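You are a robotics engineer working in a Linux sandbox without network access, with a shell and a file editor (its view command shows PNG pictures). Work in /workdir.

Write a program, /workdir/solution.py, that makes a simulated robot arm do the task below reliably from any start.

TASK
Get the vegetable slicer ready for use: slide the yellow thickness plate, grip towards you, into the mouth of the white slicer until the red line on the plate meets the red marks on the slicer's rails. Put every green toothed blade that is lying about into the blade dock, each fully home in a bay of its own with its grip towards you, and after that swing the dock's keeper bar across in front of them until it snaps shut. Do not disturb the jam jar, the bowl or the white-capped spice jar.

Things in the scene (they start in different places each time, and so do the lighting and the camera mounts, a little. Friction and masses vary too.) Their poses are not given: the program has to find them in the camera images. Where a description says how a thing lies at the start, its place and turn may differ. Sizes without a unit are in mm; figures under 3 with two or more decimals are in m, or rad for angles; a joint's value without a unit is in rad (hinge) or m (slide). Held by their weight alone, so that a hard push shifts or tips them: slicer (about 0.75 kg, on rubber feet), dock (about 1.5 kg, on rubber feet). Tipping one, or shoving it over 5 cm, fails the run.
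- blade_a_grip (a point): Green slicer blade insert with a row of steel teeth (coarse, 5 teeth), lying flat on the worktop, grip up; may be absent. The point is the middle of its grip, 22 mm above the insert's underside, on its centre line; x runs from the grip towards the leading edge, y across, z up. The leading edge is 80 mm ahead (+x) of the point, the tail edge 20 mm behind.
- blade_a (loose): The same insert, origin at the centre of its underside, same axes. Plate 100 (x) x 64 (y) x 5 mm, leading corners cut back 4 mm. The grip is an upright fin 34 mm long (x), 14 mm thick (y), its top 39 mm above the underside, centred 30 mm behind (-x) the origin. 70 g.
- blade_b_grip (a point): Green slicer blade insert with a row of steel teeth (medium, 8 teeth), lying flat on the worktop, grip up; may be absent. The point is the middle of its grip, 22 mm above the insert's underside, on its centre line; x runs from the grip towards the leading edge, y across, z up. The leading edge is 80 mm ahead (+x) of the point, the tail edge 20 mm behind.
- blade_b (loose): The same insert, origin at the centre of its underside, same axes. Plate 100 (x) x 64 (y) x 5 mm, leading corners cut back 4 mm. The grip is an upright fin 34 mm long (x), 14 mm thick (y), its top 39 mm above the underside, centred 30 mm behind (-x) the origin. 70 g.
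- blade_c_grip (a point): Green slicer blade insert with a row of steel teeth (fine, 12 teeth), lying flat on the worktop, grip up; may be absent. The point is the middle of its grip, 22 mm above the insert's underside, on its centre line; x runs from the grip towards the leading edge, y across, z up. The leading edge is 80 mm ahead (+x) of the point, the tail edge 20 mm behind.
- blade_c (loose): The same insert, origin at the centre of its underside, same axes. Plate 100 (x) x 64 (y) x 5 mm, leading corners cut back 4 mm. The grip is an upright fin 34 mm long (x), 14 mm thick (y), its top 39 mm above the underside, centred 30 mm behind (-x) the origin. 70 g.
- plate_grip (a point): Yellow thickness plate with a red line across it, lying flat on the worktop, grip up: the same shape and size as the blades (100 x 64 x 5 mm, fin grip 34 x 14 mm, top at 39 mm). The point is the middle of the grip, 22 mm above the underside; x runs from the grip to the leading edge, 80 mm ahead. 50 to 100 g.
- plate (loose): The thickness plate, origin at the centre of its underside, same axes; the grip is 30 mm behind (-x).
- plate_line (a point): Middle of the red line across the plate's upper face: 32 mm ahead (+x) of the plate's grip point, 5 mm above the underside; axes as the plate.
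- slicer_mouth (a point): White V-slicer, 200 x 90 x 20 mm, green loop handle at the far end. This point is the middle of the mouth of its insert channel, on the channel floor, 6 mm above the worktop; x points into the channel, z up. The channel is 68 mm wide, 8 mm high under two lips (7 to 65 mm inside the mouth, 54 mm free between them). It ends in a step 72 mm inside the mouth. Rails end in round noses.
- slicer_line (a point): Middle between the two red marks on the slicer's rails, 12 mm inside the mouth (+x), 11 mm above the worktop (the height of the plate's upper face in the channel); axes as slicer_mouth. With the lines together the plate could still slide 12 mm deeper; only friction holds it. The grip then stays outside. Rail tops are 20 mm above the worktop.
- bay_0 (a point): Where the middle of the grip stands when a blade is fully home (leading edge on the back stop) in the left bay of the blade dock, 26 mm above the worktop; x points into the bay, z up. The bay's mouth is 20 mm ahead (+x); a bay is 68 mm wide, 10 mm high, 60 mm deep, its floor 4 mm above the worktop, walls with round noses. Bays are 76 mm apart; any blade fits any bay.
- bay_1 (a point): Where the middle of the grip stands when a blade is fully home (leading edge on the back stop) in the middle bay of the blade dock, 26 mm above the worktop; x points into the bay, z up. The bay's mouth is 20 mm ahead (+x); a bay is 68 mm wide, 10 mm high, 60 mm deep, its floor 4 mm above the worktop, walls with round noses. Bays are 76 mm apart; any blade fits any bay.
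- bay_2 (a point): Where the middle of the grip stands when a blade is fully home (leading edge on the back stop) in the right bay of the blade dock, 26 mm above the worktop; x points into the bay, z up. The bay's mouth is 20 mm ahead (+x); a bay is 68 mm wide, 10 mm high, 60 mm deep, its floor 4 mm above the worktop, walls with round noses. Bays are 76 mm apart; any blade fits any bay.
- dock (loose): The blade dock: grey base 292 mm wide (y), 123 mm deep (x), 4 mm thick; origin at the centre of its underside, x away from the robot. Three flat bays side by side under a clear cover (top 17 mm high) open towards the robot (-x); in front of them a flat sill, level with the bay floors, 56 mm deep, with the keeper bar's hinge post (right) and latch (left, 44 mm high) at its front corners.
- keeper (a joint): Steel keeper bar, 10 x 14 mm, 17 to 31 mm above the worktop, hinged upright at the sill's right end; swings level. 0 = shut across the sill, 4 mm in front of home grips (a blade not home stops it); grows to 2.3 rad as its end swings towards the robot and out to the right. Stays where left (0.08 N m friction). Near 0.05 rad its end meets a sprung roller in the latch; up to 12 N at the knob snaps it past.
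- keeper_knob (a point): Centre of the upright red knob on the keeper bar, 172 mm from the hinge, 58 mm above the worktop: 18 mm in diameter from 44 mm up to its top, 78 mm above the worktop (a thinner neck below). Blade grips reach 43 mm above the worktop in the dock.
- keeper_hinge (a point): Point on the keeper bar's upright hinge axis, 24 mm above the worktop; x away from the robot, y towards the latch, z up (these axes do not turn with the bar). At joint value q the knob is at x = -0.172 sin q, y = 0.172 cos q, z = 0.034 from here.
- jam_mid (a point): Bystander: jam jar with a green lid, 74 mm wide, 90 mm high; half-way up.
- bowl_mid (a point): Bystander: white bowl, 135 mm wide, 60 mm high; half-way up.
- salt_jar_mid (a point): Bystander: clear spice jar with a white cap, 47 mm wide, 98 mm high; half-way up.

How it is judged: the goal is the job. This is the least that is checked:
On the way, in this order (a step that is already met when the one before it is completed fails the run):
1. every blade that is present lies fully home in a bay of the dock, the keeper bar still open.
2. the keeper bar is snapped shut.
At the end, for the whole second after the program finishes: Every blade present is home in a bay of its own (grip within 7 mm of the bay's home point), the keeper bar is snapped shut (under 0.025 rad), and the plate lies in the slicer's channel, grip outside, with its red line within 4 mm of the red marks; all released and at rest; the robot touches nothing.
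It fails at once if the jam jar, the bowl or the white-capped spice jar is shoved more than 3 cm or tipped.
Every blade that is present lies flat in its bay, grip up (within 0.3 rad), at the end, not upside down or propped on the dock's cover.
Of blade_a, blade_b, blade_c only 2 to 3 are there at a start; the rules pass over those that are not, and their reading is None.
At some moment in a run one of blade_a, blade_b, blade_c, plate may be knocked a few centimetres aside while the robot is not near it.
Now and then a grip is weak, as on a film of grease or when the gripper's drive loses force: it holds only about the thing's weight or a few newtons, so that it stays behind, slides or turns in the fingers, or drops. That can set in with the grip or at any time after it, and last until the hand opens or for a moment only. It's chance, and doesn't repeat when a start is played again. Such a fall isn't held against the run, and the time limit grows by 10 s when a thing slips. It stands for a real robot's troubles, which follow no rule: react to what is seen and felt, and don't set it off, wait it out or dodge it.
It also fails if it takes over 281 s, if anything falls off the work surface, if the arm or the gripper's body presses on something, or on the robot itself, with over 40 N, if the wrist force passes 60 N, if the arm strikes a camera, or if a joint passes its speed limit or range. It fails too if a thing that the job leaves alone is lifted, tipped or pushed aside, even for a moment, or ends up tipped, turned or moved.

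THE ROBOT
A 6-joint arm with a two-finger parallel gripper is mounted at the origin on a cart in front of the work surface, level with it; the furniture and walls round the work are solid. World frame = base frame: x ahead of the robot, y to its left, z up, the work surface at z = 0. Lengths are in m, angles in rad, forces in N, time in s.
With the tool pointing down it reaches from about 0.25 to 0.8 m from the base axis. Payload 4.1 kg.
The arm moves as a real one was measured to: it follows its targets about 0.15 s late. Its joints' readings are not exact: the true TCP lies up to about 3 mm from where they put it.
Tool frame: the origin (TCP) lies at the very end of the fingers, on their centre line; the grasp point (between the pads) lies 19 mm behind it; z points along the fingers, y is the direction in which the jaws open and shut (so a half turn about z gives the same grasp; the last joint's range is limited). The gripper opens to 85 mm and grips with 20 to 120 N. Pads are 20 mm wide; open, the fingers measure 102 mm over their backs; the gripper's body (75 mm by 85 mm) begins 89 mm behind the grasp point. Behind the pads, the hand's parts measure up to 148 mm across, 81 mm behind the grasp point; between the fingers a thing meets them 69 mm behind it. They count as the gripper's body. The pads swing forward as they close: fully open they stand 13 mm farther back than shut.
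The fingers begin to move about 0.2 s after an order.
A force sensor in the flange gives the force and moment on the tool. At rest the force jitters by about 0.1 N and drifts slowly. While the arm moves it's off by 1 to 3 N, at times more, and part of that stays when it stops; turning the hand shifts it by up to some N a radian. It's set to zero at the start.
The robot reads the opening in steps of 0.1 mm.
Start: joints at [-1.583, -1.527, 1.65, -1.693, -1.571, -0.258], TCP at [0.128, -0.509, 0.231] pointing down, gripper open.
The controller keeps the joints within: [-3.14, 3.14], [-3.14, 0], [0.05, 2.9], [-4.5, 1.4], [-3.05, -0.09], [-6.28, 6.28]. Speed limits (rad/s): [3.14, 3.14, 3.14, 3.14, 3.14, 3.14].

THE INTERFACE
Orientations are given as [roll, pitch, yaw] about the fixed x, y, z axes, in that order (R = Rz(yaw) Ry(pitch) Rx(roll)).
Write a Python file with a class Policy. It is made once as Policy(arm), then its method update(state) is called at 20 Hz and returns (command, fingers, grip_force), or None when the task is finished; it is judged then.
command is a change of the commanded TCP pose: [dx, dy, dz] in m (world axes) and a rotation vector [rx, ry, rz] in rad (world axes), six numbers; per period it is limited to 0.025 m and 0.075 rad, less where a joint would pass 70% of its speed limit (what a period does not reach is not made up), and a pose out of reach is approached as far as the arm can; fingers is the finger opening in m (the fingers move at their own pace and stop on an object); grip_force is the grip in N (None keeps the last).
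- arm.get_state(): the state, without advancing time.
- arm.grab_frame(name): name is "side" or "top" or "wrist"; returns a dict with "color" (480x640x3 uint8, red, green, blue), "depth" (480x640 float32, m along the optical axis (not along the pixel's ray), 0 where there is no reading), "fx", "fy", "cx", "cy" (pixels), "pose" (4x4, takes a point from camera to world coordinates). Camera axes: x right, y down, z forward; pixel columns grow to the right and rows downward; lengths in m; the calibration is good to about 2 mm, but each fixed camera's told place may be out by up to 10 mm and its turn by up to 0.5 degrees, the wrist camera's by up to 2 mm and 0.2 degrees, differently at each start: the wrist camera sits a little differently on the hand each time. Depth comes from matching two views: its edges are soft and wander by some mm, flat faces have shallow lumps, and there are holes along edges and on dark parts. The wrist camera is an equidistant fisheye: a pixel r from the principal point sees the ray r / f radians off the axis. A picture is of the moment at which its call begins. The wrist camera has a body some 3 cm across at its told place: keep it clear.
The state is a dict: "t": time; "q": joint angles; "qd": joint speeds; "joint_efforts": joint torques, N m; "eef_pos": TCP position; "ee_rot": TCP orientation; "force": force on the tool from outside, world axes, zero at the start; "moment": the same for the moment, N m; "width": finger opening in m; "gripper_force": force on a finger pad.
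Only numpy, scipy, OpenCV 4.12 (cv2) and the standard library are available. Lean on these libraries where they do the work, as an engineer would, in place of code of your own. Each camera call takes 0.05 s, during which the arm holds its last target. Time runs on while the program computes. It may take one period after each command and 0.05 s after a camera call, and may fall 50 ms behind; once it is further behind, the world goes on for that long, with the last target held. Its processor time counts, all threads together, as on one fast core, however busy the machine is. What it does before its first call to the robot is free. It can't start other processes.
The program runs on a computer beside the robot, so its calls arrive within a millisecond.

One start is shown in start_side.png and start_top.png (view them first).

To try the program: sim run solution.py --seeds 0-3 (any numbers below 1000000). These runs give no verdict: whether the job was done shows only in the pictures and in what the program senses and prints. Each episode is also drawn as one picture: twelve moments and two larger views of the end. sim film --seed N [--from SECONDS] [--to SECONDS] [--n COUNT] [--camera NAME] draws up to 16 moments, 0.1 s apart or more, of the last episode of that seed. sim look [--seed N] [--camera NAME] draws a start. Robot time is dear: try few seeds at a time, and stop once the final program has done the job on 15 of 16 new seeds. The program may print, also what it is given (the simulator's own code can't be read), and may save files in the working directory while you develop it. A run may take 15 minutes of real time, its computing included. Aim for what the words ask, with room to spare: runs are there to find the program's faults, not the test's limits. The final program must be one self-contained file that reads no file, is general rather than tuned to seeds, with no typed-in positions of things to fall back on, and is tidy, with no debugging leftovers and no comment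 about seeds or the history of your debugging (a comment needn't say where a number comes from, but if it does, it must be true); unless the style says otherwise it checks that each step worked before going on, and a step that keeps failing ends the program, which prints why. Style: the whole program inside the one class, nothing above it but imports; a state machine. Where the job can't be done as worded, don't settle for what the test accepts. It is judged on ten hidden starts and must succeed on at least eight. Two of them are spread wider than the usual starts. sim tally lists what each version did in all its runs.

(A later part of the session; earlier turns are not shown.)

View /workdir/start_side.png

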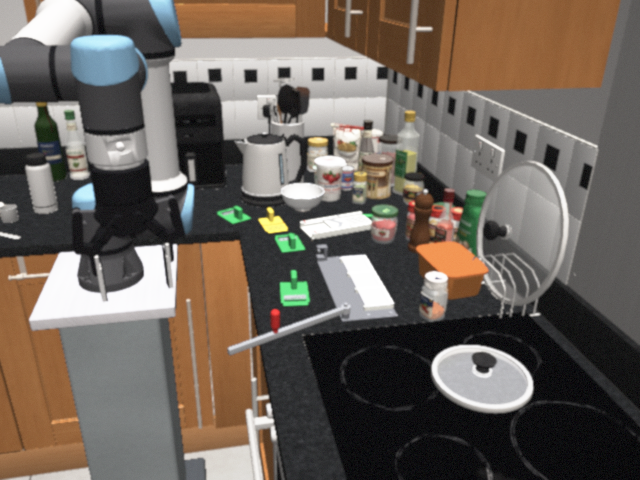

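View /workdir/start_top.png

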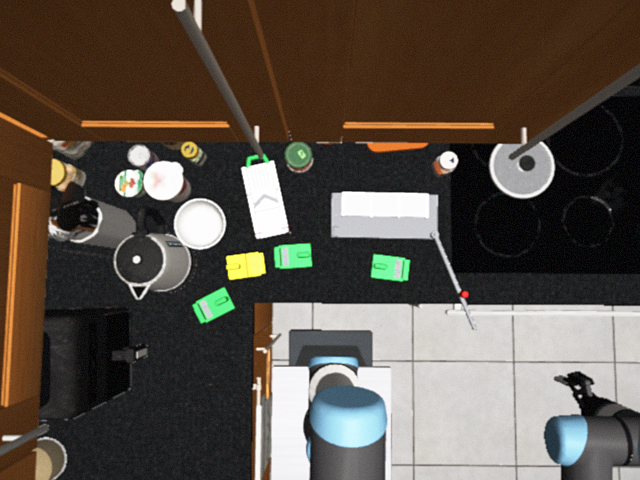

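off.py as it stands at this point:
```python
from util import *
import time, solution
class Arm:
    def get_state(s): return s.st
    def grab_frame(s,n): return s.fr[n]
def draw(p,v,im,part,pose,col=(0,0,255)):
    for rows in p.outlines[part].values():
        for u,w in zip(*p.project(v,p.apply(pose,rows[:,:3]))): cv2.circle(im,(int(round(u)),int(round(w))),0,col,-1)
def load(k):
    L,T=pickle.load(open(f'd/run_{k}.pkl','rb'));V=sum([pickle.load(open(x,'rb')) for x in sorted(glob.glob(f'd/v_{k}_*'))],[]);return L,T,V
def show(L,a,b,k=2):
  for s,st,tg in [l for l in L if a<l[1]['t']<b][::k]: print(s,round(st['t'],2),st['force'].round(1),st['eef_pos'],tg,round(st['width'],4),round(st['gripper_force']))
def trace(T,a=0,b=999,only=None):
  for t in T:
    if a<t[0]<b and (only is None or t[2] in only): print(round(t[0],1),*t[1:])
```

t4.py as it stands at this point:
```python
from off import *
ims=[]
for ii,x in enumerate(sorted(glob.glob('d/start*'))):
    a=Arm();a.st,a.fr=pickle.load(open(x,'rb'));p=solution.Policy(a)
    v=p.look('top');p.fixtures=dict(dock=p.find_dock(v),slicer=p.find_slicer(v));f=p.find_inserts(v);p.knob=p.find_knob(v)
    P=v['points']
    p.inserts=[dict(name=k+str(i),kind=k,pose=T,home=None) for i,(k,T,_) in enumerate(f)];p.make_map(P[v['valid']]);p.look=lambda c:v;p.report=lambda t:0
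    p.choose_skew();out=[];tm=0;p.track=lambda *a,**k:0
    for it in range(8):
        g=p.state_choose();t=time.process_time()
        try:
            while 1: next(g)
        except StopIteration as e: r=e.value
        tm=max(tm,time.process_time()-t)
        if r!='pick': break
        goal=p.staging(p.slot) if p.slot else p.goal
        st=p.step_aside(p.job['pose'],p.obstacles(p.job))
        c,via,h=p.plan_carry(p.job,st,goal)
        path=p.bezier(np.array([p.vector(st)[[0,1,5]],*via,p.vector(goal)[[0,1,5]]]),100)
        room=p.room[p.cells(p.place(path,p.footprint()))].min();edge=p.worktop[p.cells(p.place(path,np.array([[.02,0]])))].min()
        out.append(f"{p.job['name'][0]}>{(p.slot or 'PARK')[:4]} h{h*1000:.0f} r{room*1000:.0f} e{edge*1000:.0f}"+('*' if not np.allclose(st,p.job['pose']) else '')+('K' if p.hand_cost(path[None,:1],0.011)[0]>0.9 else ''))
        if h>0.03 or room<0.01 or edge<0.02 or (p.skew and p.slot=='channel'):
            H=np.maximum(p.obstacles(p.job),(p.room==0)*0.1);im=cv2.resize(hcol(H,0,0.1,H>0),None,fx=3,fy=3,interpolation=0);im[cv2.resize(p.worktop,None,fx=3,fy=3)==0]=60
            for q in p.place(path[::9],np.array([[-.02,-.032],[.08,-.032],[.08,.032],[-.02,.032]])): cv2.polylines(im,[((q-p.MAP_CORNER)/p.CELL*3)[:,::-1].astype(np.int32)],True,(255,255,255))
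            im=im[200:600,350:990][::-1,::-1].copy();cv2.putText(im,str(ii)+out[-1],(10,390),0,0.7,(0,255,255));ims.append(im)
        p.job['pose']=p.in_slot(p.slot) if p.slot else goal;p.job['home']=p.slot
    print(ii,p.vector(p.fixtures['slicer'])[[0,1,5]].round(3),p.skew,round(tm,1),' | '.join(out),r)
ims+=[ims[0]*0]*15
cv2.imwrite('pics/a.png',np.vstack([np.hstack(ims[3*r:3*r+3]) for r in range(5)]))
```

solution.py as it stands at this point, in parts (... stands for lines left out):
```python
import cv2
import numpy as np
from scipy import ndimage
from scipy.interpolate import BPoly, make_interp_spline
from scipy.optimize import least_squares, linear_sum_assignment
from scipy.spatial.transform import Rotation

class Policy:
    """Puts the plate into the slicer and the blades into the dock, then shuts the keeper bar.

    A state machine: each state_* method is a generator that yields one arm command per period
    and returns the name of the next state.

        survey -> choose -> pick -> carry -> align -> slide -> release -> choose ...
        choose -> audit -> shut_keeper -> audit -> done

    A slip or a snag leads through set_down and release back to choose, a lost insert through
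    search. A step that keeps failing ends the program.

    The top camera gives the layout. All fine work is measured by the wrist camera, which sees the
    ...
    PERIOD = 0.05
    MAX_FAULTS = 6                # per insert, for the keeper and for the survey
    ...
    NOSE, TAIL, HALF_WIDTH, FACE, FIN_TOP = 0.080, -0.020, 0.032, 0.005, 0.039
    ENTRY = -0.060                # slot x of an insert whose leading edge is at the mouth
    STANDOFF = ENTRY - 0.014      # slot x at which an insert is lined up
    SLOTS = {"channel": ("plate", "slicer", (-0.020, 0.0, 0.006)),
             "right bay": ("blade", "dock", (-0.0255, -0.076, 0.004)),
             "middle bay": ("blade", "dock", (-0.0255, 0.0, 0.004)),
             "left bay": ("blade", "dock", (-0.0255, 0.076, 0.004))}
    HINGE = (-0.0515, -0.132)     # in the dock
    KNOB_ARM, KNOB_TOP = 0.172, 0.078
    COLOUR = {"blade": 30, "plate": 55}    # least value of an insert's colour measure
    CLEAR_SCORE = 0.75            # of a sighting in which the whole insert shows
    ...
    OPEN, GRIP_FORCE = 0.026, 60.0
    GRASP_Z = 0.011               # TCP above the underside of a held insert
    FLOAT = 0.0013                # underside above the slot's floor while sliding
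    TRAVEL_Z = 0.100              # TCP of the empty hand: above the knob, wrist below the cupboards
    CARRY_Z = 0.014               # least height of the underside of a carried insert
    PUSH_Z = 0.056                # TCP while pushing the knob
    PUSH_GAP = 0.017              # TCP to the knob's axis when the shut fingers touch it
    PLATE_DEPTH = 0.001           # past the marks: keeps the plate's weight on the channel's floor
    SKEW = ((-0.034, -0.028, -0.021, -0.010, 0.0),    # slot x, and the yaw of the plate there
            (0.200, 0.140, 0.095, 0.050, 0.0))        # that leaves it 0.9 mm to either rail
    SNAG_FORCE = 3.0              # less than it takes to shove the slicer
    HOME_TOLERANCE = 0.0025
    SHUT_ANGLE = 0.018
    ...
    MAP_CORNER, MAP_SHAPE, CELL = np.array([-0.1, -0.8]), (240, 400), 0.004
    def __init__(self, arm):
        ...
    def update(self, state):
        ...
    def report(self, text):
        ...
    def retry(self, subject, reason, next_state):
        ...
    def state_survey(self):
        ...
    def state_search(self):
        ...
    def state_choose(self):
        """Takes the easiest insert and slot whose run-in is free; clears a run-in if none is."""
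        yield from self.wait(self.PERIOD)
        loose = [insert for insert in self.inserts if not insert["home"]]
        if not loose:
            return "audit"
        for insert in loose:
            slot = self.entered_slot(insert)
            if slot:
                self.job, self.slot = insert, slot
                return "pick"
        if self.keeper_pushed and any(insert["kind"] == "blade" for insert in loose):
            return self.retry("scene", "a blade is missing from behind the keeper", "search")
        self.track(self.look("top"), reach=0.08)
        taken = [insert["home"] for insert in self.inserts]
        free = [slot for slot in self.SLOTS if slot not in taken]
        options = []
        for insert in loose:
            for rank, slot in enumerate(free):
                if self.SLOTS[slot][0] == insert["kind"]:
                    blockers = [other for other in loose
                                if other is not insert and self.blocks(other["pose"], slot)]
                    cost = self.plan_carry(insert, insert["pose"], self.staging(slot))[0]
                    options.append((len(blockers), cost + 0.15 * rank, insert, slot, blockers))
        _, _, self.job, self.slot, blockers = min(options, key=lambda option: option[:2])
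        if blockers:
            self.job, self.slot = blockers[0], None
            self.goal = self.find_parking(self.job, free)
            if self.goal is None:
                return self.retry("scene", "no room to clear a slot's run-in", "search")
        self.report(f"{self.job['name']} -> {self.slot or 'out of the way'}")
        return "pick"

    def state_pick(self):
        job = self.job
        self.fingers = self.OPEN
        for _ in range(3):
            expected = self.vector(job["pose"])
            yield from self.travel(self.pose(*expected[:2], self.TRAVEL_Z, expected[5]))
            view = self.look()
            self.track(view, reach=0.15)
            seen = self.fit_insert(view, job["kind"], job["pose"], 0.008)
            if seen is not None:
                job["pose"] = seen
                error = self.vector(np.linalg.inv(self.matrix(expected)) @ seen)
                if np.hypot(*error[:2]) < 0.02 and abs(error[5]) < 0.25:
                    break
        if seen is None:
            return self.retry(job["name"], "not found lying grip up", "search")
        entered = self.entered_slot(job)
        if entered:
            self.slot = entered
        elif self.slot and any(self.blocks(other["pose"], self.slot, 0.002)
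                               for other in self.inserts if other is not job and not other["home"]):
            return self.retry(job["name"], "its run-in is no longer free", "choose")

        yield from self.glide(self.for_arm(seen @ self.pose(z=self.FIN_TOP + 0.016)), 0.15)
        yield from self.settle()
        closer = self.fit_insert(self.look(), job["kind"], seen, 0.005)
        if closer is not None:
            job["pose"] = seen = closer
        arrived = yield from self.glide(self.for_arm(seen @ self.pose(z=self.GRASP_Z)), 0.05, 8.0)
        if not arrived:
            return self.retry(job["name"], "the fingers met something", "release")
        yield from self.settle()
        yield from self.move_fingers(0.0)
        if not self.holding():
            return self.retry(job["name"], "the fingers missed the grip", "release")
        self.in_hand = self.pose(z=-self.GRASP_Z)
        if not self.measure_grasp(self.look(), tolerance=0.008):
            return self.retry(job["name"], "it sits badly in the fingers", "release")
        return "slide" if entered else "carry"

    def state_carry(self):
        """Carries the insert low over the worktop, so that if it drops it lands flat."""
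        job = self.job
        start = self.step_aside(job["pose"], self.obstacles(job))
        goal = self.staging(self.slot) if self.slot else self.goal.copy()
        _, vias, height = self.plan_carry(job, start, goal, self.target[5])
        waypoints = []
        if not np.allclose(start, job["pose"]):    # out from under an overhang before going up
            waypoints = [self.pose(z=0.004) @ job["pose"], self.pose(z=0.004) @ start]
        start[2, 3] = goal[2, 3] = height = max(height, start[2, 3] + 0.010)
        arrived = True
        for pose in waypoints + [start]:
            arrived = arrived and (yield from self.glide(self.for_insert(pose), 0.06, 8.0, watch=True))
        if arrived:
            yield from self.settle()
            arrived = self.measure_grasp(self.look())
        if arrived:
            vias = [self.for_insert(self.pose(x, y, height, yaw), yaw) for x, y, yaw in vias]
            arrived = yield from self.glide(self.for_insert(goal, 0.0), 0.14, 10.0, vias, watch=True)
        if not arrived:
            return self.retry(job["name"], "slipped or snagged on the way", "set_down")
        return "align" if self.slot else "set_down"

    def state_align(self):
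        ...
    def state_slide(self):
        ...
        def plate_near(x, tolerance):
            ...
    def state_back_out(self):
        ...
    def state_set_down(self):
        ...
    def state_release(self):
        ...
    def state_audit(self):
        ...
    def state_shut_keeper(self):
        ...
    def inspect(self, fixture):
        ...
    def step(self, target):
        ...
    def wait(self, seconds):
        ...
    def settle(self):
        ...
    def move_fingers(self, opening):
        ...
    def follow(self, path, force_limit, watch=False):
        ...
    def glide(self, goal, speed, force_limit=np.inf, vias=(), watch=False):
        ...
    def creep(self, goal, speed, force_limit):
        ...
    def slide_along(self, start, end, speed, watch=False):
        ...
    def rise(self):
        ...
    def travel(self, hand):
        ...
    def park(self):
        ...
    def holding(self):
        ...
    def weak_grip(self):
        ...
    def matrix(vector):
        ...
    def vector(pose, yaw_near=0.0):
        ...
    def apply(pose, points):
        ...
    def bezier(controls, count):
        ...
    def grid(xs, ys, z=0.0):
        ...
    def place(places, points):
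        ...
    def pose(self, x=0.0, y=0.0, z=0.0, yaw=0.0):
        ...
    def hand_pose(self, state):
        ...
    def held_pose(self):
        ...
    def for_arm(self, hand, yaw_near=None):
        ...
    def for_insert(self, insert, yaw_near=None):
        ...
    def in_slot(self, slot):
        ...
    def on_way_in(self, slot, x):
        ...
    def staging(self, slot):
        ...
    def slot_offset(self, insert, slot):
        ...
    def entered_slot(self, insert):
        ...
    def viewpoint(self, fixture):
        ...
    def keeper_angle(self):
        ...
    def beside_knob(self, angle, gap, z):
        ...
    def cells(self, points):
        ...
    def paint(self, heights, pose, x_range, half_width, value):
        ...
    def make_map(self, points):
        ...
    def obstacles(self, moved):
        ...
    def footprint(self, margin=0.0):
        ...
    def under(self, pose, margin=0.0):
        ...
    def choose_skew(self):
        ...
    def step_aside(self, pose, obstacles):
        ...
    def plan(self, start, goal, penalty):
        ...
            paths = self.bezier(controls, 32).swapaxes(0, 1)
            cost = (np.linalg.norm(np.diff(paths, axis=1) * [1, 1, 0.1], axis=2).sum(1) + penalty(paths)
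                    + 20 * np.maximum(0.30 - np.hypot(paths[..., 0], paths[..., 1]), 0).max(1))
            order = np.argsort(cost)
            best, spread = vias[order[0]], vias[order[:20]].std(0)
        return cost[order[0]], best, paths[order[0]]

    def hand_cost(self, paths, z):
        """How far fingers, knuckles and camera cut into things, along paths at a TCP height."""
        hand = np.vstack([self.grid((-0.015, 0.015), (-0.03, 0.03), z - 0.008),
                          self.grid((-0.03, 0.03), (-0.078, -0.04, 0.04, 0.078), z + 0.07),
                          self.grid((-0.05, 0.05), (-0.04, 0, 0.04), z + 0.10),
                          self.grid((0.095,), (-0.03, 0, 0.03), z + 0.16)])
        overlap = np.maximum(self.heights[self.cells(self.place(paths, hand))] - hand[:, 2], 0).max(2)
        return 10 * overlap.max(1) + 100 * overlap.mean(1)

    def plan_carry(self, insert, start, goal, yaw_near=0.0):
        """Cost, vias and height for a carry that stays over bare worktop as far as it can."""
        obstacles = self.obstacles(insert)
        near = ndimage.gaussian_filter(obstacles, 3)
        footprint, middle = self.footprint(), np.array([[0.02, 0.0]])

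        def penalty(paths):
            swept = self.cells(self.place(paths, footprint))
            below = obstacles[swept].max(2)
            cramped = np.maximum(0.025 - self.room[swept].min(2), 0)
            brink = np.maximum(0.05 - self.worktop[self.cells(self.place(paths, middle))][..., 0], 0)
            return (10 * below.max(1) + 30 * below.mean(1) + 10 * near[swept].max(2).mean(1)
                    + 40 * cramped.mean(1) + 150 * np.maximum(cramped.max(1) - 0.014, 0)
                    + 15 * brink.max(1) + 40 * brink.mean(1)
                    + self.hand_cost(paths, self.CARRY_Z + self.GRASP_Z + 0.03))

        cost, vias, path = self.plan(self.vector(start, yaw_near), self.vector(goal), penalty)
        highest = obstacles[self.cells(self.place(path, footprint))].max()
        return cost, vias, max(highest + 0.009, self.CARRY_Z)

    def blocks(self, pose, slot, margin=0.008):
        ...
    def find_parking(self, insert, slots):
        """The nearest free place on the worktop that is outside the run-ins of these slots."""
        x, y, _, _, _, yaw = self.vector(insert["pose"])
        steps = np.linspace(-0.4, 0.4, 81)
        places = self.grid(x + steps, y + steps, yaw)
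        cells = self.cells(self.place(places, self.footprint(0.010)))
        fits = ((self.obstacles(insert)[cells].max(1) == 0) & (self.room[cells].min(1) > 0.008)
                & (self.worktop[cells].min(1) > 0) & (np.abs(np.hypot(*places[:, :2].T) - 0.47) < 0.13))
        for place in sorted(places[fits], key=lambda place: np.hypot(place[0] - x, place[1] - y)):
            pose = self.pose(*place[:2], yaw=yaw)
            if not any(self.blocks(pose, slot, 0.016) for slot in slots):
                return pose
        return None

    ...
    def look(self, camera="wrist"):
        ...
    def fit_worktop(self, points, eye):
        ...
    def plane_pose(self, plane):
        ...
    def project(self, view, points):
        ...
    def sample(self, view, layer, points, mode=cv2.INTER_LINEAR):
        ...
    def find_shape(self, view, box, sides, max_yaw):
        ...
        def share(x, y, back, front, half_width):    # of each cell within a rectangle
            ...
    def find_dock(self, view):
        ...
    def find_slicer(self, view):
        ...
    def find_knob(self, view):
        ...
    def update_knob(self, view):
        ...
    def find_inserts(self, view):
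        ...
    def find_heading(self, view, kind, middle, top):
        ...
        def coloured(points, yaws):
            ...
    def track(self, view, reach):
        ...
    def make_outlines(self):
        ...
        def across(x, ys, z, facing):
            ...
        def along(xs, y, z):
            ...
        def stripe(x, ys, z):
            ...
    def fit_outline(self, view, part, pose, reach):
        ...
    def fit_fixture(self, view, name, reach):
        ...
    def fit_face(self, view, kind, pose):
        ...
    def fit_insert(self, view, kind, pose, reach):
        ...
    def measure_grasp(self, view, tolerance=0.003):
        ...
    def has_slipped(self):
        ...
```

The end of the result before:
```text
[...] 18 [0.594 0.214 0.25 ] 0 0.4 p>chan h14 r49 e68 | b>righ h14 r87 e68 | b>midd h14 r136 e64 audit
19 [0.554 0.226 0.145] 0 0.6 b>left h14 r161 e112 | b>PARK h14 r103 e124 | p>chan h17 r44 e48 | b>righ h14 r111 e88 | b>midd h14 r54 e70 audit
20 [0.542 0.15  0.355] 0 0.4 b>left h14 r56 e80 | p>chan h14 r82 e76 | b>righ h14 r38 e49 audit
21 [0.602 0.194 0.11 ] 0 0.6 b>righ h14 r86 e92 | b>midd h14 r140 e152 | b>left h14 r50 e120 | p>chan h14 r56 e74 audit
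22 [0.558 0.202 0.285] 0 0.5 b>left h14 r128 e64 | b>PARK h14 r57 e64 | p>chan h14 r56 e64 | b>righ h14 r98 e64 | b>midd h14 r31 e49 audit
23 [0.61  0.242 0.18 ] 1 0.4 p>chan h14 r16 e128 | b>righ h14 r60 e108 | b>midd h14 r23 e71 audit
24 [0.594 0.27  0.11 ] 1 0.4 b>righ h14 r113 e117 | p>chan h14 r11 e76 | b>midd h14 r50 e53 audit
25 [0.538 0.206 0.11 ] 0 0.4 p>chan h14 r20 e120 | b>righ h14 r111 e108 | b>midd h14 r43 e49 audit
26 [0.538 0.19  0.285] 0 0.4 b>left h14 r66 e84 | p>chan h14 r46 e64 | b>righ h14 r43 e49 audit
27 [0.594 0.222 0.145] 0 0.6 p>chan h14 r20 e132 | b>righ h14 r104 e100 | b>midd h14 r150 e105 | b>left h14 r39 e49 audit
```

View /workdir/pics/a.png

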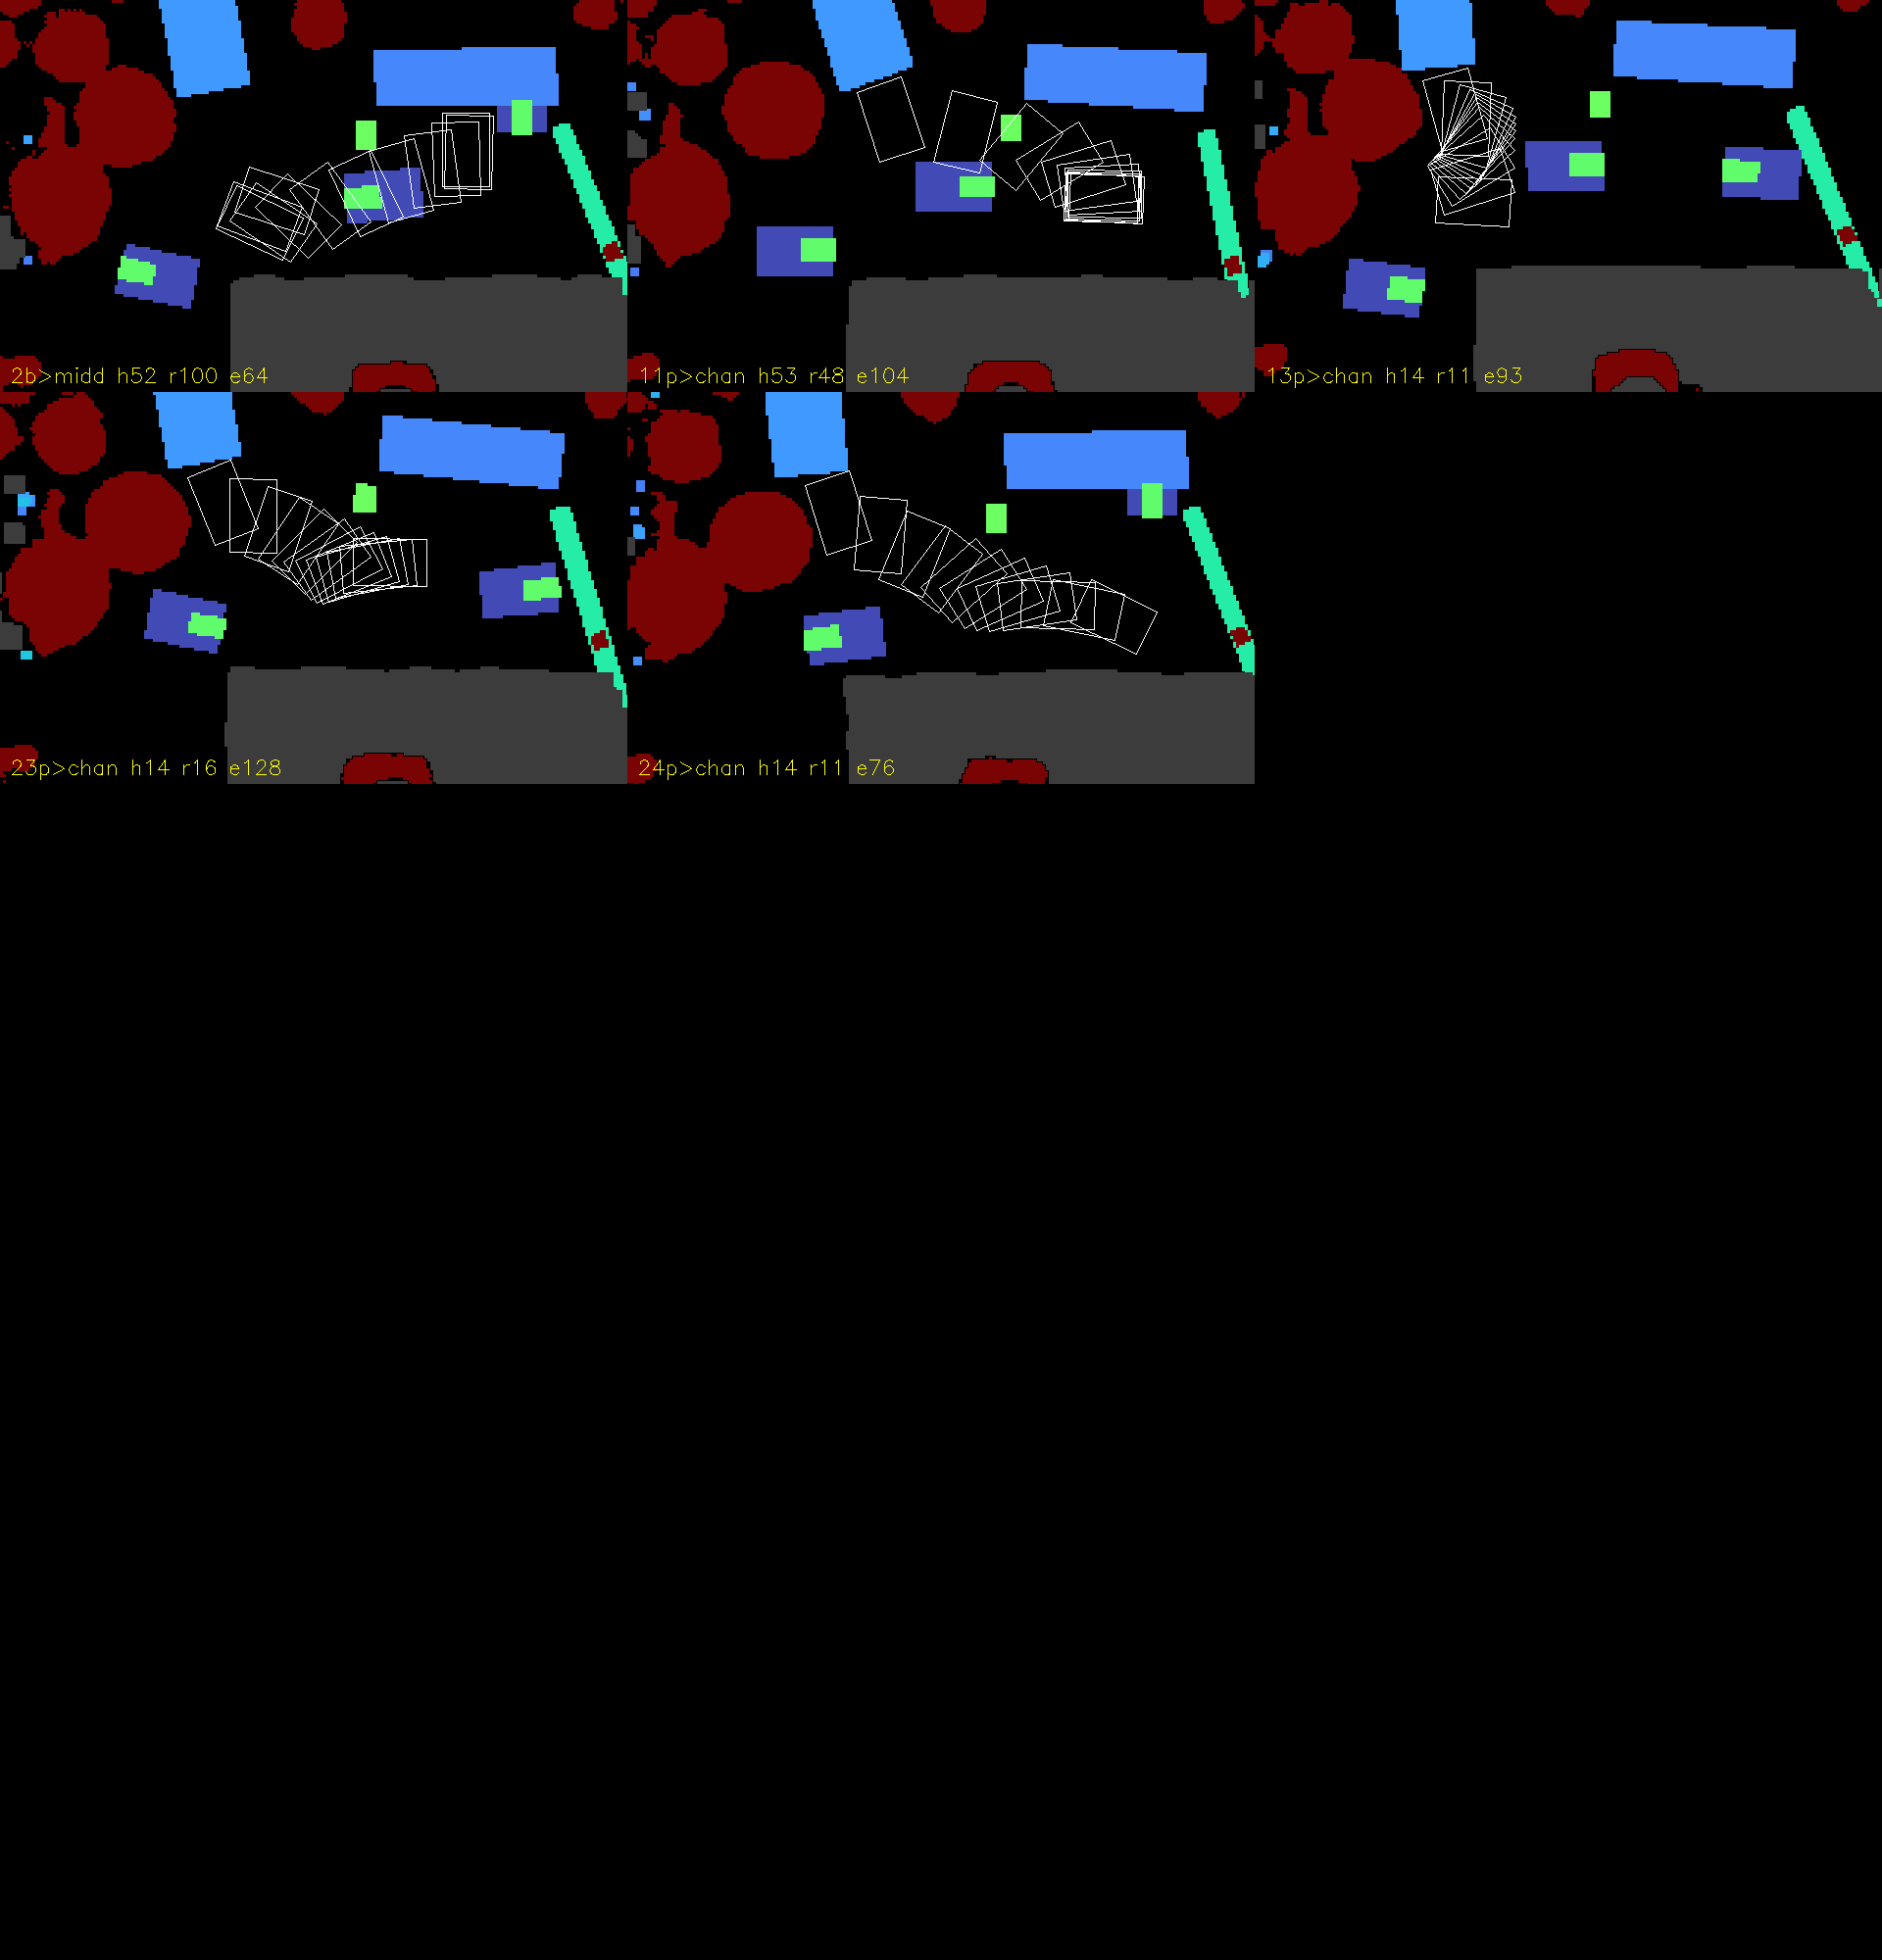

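```bash
cd /workdir; rm pics/look_*; for s in 12 13 14 15 20 21 22 23 24 25 26 27 8 9 10 11; do f=$(sim look --seed $s --camera top | cut -d' ' -f2); cp $f d/look_$s.png; done; python3 -c "
from off import *
fs=sorted(glob.glob('d/start*'));ims=[]
for ii in (11,12,13,15,22,23,24):
    a=Arm();a.st,a.fr=pickle.load(open(fs[ii],'rb'));c=a.fr['top']['color'][...,::-1].astype(float)
    print(ii,min((np.abs(cv2.imread(x)-c).mean(),x) for x in glob.glob('d/look*')))
    if ii in (12,15):
        p=solution.Policy(a);v=p.look('top');p.fixtures=dict(dock=p.find_dock(v),slicer=p.find_slicer(v));T=[T for k,T,_ in p.find_inserts(v) if k=='plate'][0]
        Q=p.apply(np.linalg.inv(T),v['points'][v['valid']])*1000
        im=np.zeros((600,600,3),np.uint8);Q=Q[(abs(Q[:,:2]).max(1)<148)&(Q[:,2]<400)];Q=Q[np.argsort(Q[:,2])]
        C=hcol(Q[:,2:3],0,250,Q[:,2:3]>-99)[:,0]
        for q,c in zip(Q,C): cv2.circle(im,(int(300-2*q[1]),int(300-2*q[0])),3,c.tolist(),-1)
        cv2.rectangle(im,(300-132,300-38),(300+132,300+38),(255,255,255));cv2.circle(im,(300,300),86,(255,255,255));cv2.circle(im,(300,300-134),30,(255,255,255));ims.append(im)
cv2.imwrite('pics/a.png',np.hstack(ims))
"
```

View /workdir/pics/a.png

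```text
11 (np.float64(0.0), 'd/look_10.png')
12 (np.float64(0.0), 'd/look_12.png')
13 (np.float64(0.0), 'd/look_13.png')
15 (np.float64(0.0), 'd/look_15.png')
22 (np.float64(0.0), 'd/look_22.png')
23 (np.float64(0.0), 'd/look_23.png')
24 (np.float64(0.0), 'd/look_24.png')
```

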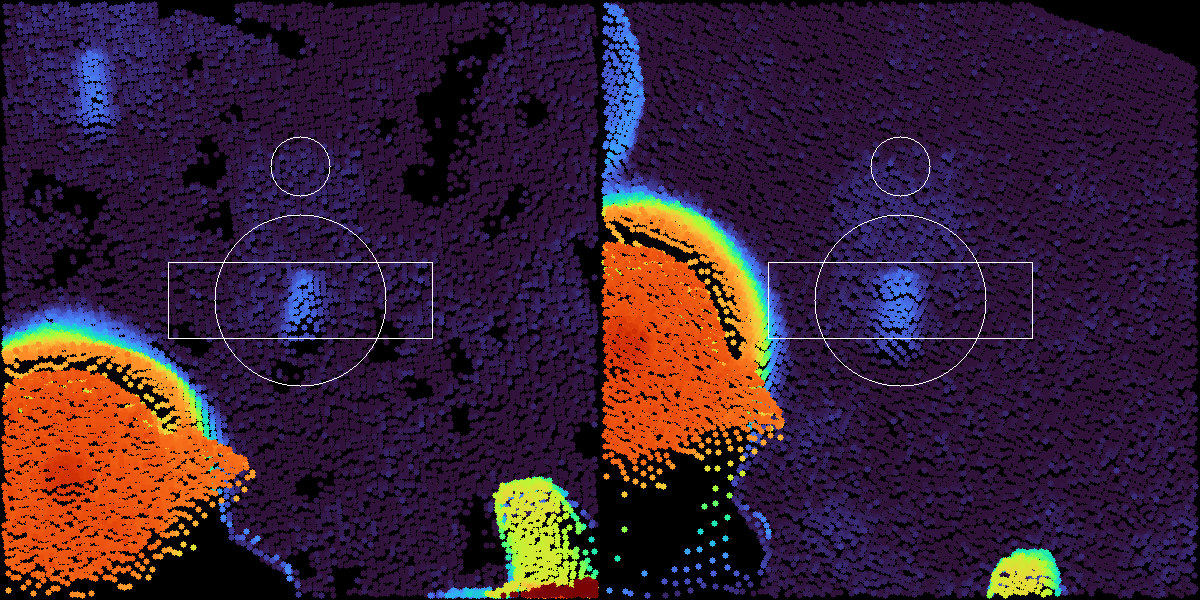

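```bash
cd /workdir; python3 - <<'E'
s=open('solution.py').read()
def rep(a,b):
    global s
    assert s.count(a)>=1,a
    s=s.replace(a,b)
def cut(a,b,new):
    global s
    i=s.index(a);j=s.index(b,i);s=s[:i]+new+s[j:]
cut('    def state_pick','    def state_carry','''    def state_locate(self):
        """Finds the chosen insert from above, wherever it lies by now."""
        job = self.job
        self.fingers = self.OPEN
        for _ in range(3):
            x, y, _, _, _, yaw = self.vector(job["pose"])
            yield from self.travel(self.pose(x, y, self.TRAVEL_Z, yaw))
            view = self.look()
            self.track(view, reach=0.15)
            seen = self.fit_insert(view, job["kind"], job["pose"], 0.008)
            if seen is not None:
                job["pose"] = seen
                error = self.vector(np.linalg.inv(self.pose(x, y, yaw=yaw)) @ seen)
                if np.hypot(*error[:2]) < 0.02 and abs(error[5]) < 0.25:
                    break
        if seen is None:
            return self.retry(job["name"], "not found lying grip up", "search")
        if self.entered_slot(job):
            self.slot = self.entered_slot(job)
        elif self.slot and any(self.blocks(other["pose"], self.slot, 0.002)
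                               for other in self.inserts if other is not job and not other["home"]):
            return self.retry(job["name"], "its run-in is no longer free", "choose")
        return "pick"

    def state_pick(self):
        """Takes the insert by its grip. Beside something tall the hand leans, to move it clear first."""
        job = self.job
        entered = self.entered_slot(job)
        lean = 0.0 if entered else self.choose_lean(job["pose"])
        if lean and self.slot:
            self.goal = self.find_parking(job, [])
            if self.goal is None:
                lean = 0.0
            else:
                self.slot = None
                self.report(f"{job['name']} is cramped, moving it clear")
        grasp = self.grasp(lean)
        yield from self.glide(self.for_arm(job["pose"] @ self.pose(z=0.044) @ grasp), 0.10, 10.0)
        yield from self.settle()
        closer = self.fit_insert(self.look(), job["kind"], job["pose"], 0.005)
        if closer is not None:
            job["pose"] = closer
        if not (yield from self.glide(self.for_arm(job["pose"] @ grasp), 0.035, 6.0)):
            return self.retry(job["name"], "the hand met something", "release")
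        yield from self.settle()
        yield from self.move_fingers(0.0)
        self.in_hand = np.linalg.inv(grasp)
        if not self.measure_grasp(self.look(), tolerance=0.008):
            return self.retry(job["name"], "it sits badly in the fingers", "release")
        return "slide" if entered else "carry"

''')
rep('''                self.job, self.slot = insert, slot
                return "pick"''','''                self.job, self.slot = insert, slot
                return "locate"''')
rep('''or 'out of the way'}")
        return "pick"''','''or 'out of the way'}")
        return "locate"''')
rep("choose -> pick ->","choose -> locate -> pick ->")
cut("    def hand_cost","    def plan_carry",'''    def hand_outline(self, margin=0.0):
        """Low, outer points of knuckles, body and camera in the hand's frame, with some room."""
        around = np.arange(12) * np.pi / 6
        radius = 0.048 + margin
        return np.vstack([self.grid((-0.022, 0, 0.022), (-0.070 - margin, 0.070 + margin), 0.105),
                          self.grid((-0.018, 0.018), (-0.052 - margin, 0.052 + margin), 0.075),
                          np.c_[radius * np.cos(around), radius * np.sin(around), np.full(12, 0.10)],
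                          self.grid((0.06, 0.088 + margin), (-0.027, 0, 0.027), 0.165)])

    def hand_cost(self, paths, z):
        """How far the hand cuts into things, along paths at a TCP height."""
        hand = np.vstack([self.hand_outline(0.008), self.grid((-0.011, 0.011), (-0.02, 0.02))])
        overlap = np.maximum(self.heights[self.cells(self.place(paths, hand))] - hand[:, 2] - z, 0).max(2)
        return 10 * overlap.max(1) + 100 * overlap.mean(1)

    def grasp(self, lean):
        """The hand's pose on an insert, leaning along the grip."""
        return self.matrix([-0.012 * lean, 0, self.GRASP_Z + 0.010 * abs(lean), 0, lean, 0])

    def choose_lean(self, pose):
        def overlap(lean):
            points = self.apply(pose @ self.grasp(lean), self.hand_outline())
            return np.maximum(self.heights[self.cells(points)] - points[:, 2], 0).sum()
        return min((0.0, 0.35, -0.35), key=overlap)

''')
rep("self.hand_cost(paths, self.CARRY_Z + self.GRASP_Z + 0.03))","self.hand_cost(paths, self.CARRY_Z + self.GRASP_Z))")
rep('''(np.abs(np.hypot(*places[:, :2].T) - 0.47) < 0.13))
''','''(np.abs(np.hypot(*places[:, :2].T) - 0.47) < 0.13)
                & (self.hand_cost(places[:, None], self.GRASP_Z) == 0))
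''')
open('solution.py','w').write(s)
s=open('t4.py').read().replace("r!='pick'","r!='locate'").replace("('K' if p.hand_cost(path[None,:1],0.011)[0]>0.9 else '')","(' LEAN%.2f %s'%(p.choose_lean(p.job['pose']),(p.find_parking(p.job,[])-p.job['pose'])[:2,3]) if p.choose_lean(p.job['pose']) else '')")
open('t4.py','w').write(s)
E
python3 t4.py | grep -E 'LEAN|h[2-9]'; cat solution.py devtail.py > dev.py; for s in 10 15 24; do sim run dev.py --seeds $s; done
```

```text
2 [0.582 0.23  0.18 ] 0 0.6 b>righ h14 r101 e76 | b>midd h52 r98 e64 | p>chan h14 r24 e96 | b>left h14 r42 e52 audit
11 [0.598 0.182 0.32 ] 0 0.7 b>PARK h14 r100 e120 | p>chan h53 r48 e104 | b>righ h14 r106 e111 | b>midd h14 r43 e53 audit
15 [0.582 0.234 0.145] 0 0.4 b>righ h14 r68 e128 | b>midd h14 r136 e140 | p>chan h14 r26 e73 LEAN0.35 [-0.02  0.  ] audit
seed 10: ran (104.45 s, 2.65 s of it while the program computed)
  peaks (forces smoothed over 0.04 s; joint_speed as a share of its limit): {'wrist_N': 14.9, 'joint_speed': 0.41}
  printed:
       5.2 s  survey: found blade 1, blade 2, plate 3
       5.3 s  choose: blade 1 -> out of the way
      16.0 s  choose: plate 3 -> channel
      39.6 s  release: plate 3 is home in the channel (+1.4 mm)
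      39.7 s  choose: blade 1 -> right bay
      64.0 s  release: blade 1 is home in the right bay (-0.9 mm)
      64.1 s  choose: blade 2 -> middle bay
      84.2 s  release: blade 2 is home in the middle bay (-0.5 mm)
      85.0 s  audit: blades home, keeper at 1.846 rad
     101.2 s  audit: blades home, keeper at -0.004 rad
     103.0 s  audit: plate on its marks, blades home, keeper shut
    saved 14000_3924
seed 10 drawn, picture: /workdir/pics/film_32_10.png
1 run
seed 15: ran (102.49 s, 1.59 s of it while the program computed)
  peaks (forces smoothed over 0.04 s; joint_speed as a share of its limit): {'wrist_N': 14.44, 'joint_speed': 0.46}
  printed:
       5.5 s  survey: found blade 1, blade 2, plate 3
       5.6 s  choose: blade 2 -> right bay
      25.5 s  release: blade 2 is home in the right bay (+0.1 mm)
      25.6 s  choose: blade 1 -> middle bay
      44.8 s  release: blade 1 is home in the middle bay (+0.2 mm)
      44.9 s  choose: plate 3 -> channel
      47.4 s  pick: plate 3 is cramped, moving it clear
      55.6 s  choose: plate 3 -> channel
      56.6 s  pick: plate 3 is cramped, moving it clear
      64.4 s  choose: plate 3 -> channel
      81.5 s  release: plate 3 is home in the channel (+1.3 mm)
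      83.3 s  audit: blades home, keeper at 1.865 rad
      99.3 s  audit: blades home, keeper at -0.001 rad
     101.0 s  audit: plate on its marks, blades home, keeper shut
    saved 13683_3824
seed 15 drawn, picture: /workdir/pics/film_33_15.png
1 run
seed 24: ran (91.9 s, 1.75 s of it while the program computed)
  peaks (forces smoothed over 0.04 s; joint_speed as a share of its limit): {'wrist_N': 13.89, 'joint_speed': 0.47}
  printed:
       5.7 s  survey: found blade 1, blade 2, plate 3
       5.8 s  choose: blade 1 -> right bay
      24.7 s  release: blade 1 is home in the right bay (+0.2 mm)
      24.8 s  choose: plate 3 -> channel
      51.4 s  release: plate 3 is home in the channel (+1.0 mm)
      51.5 s  choose: blade 2 -> middle bay
      71.7 s  release: blade 2 is home in the middle bay (+0.0 mm)
      72.5 s  audit: blades home, keeper at 1.972 rad
      88.3 s  audit: blades home, keeper at -0.004 rad
      90.4 s  audit: plate on its marks, blades home, keeper shut
    saved 13783_3993
seed 24 drawn, picture: /workdir/pics/film_34_24.png
1 run
```

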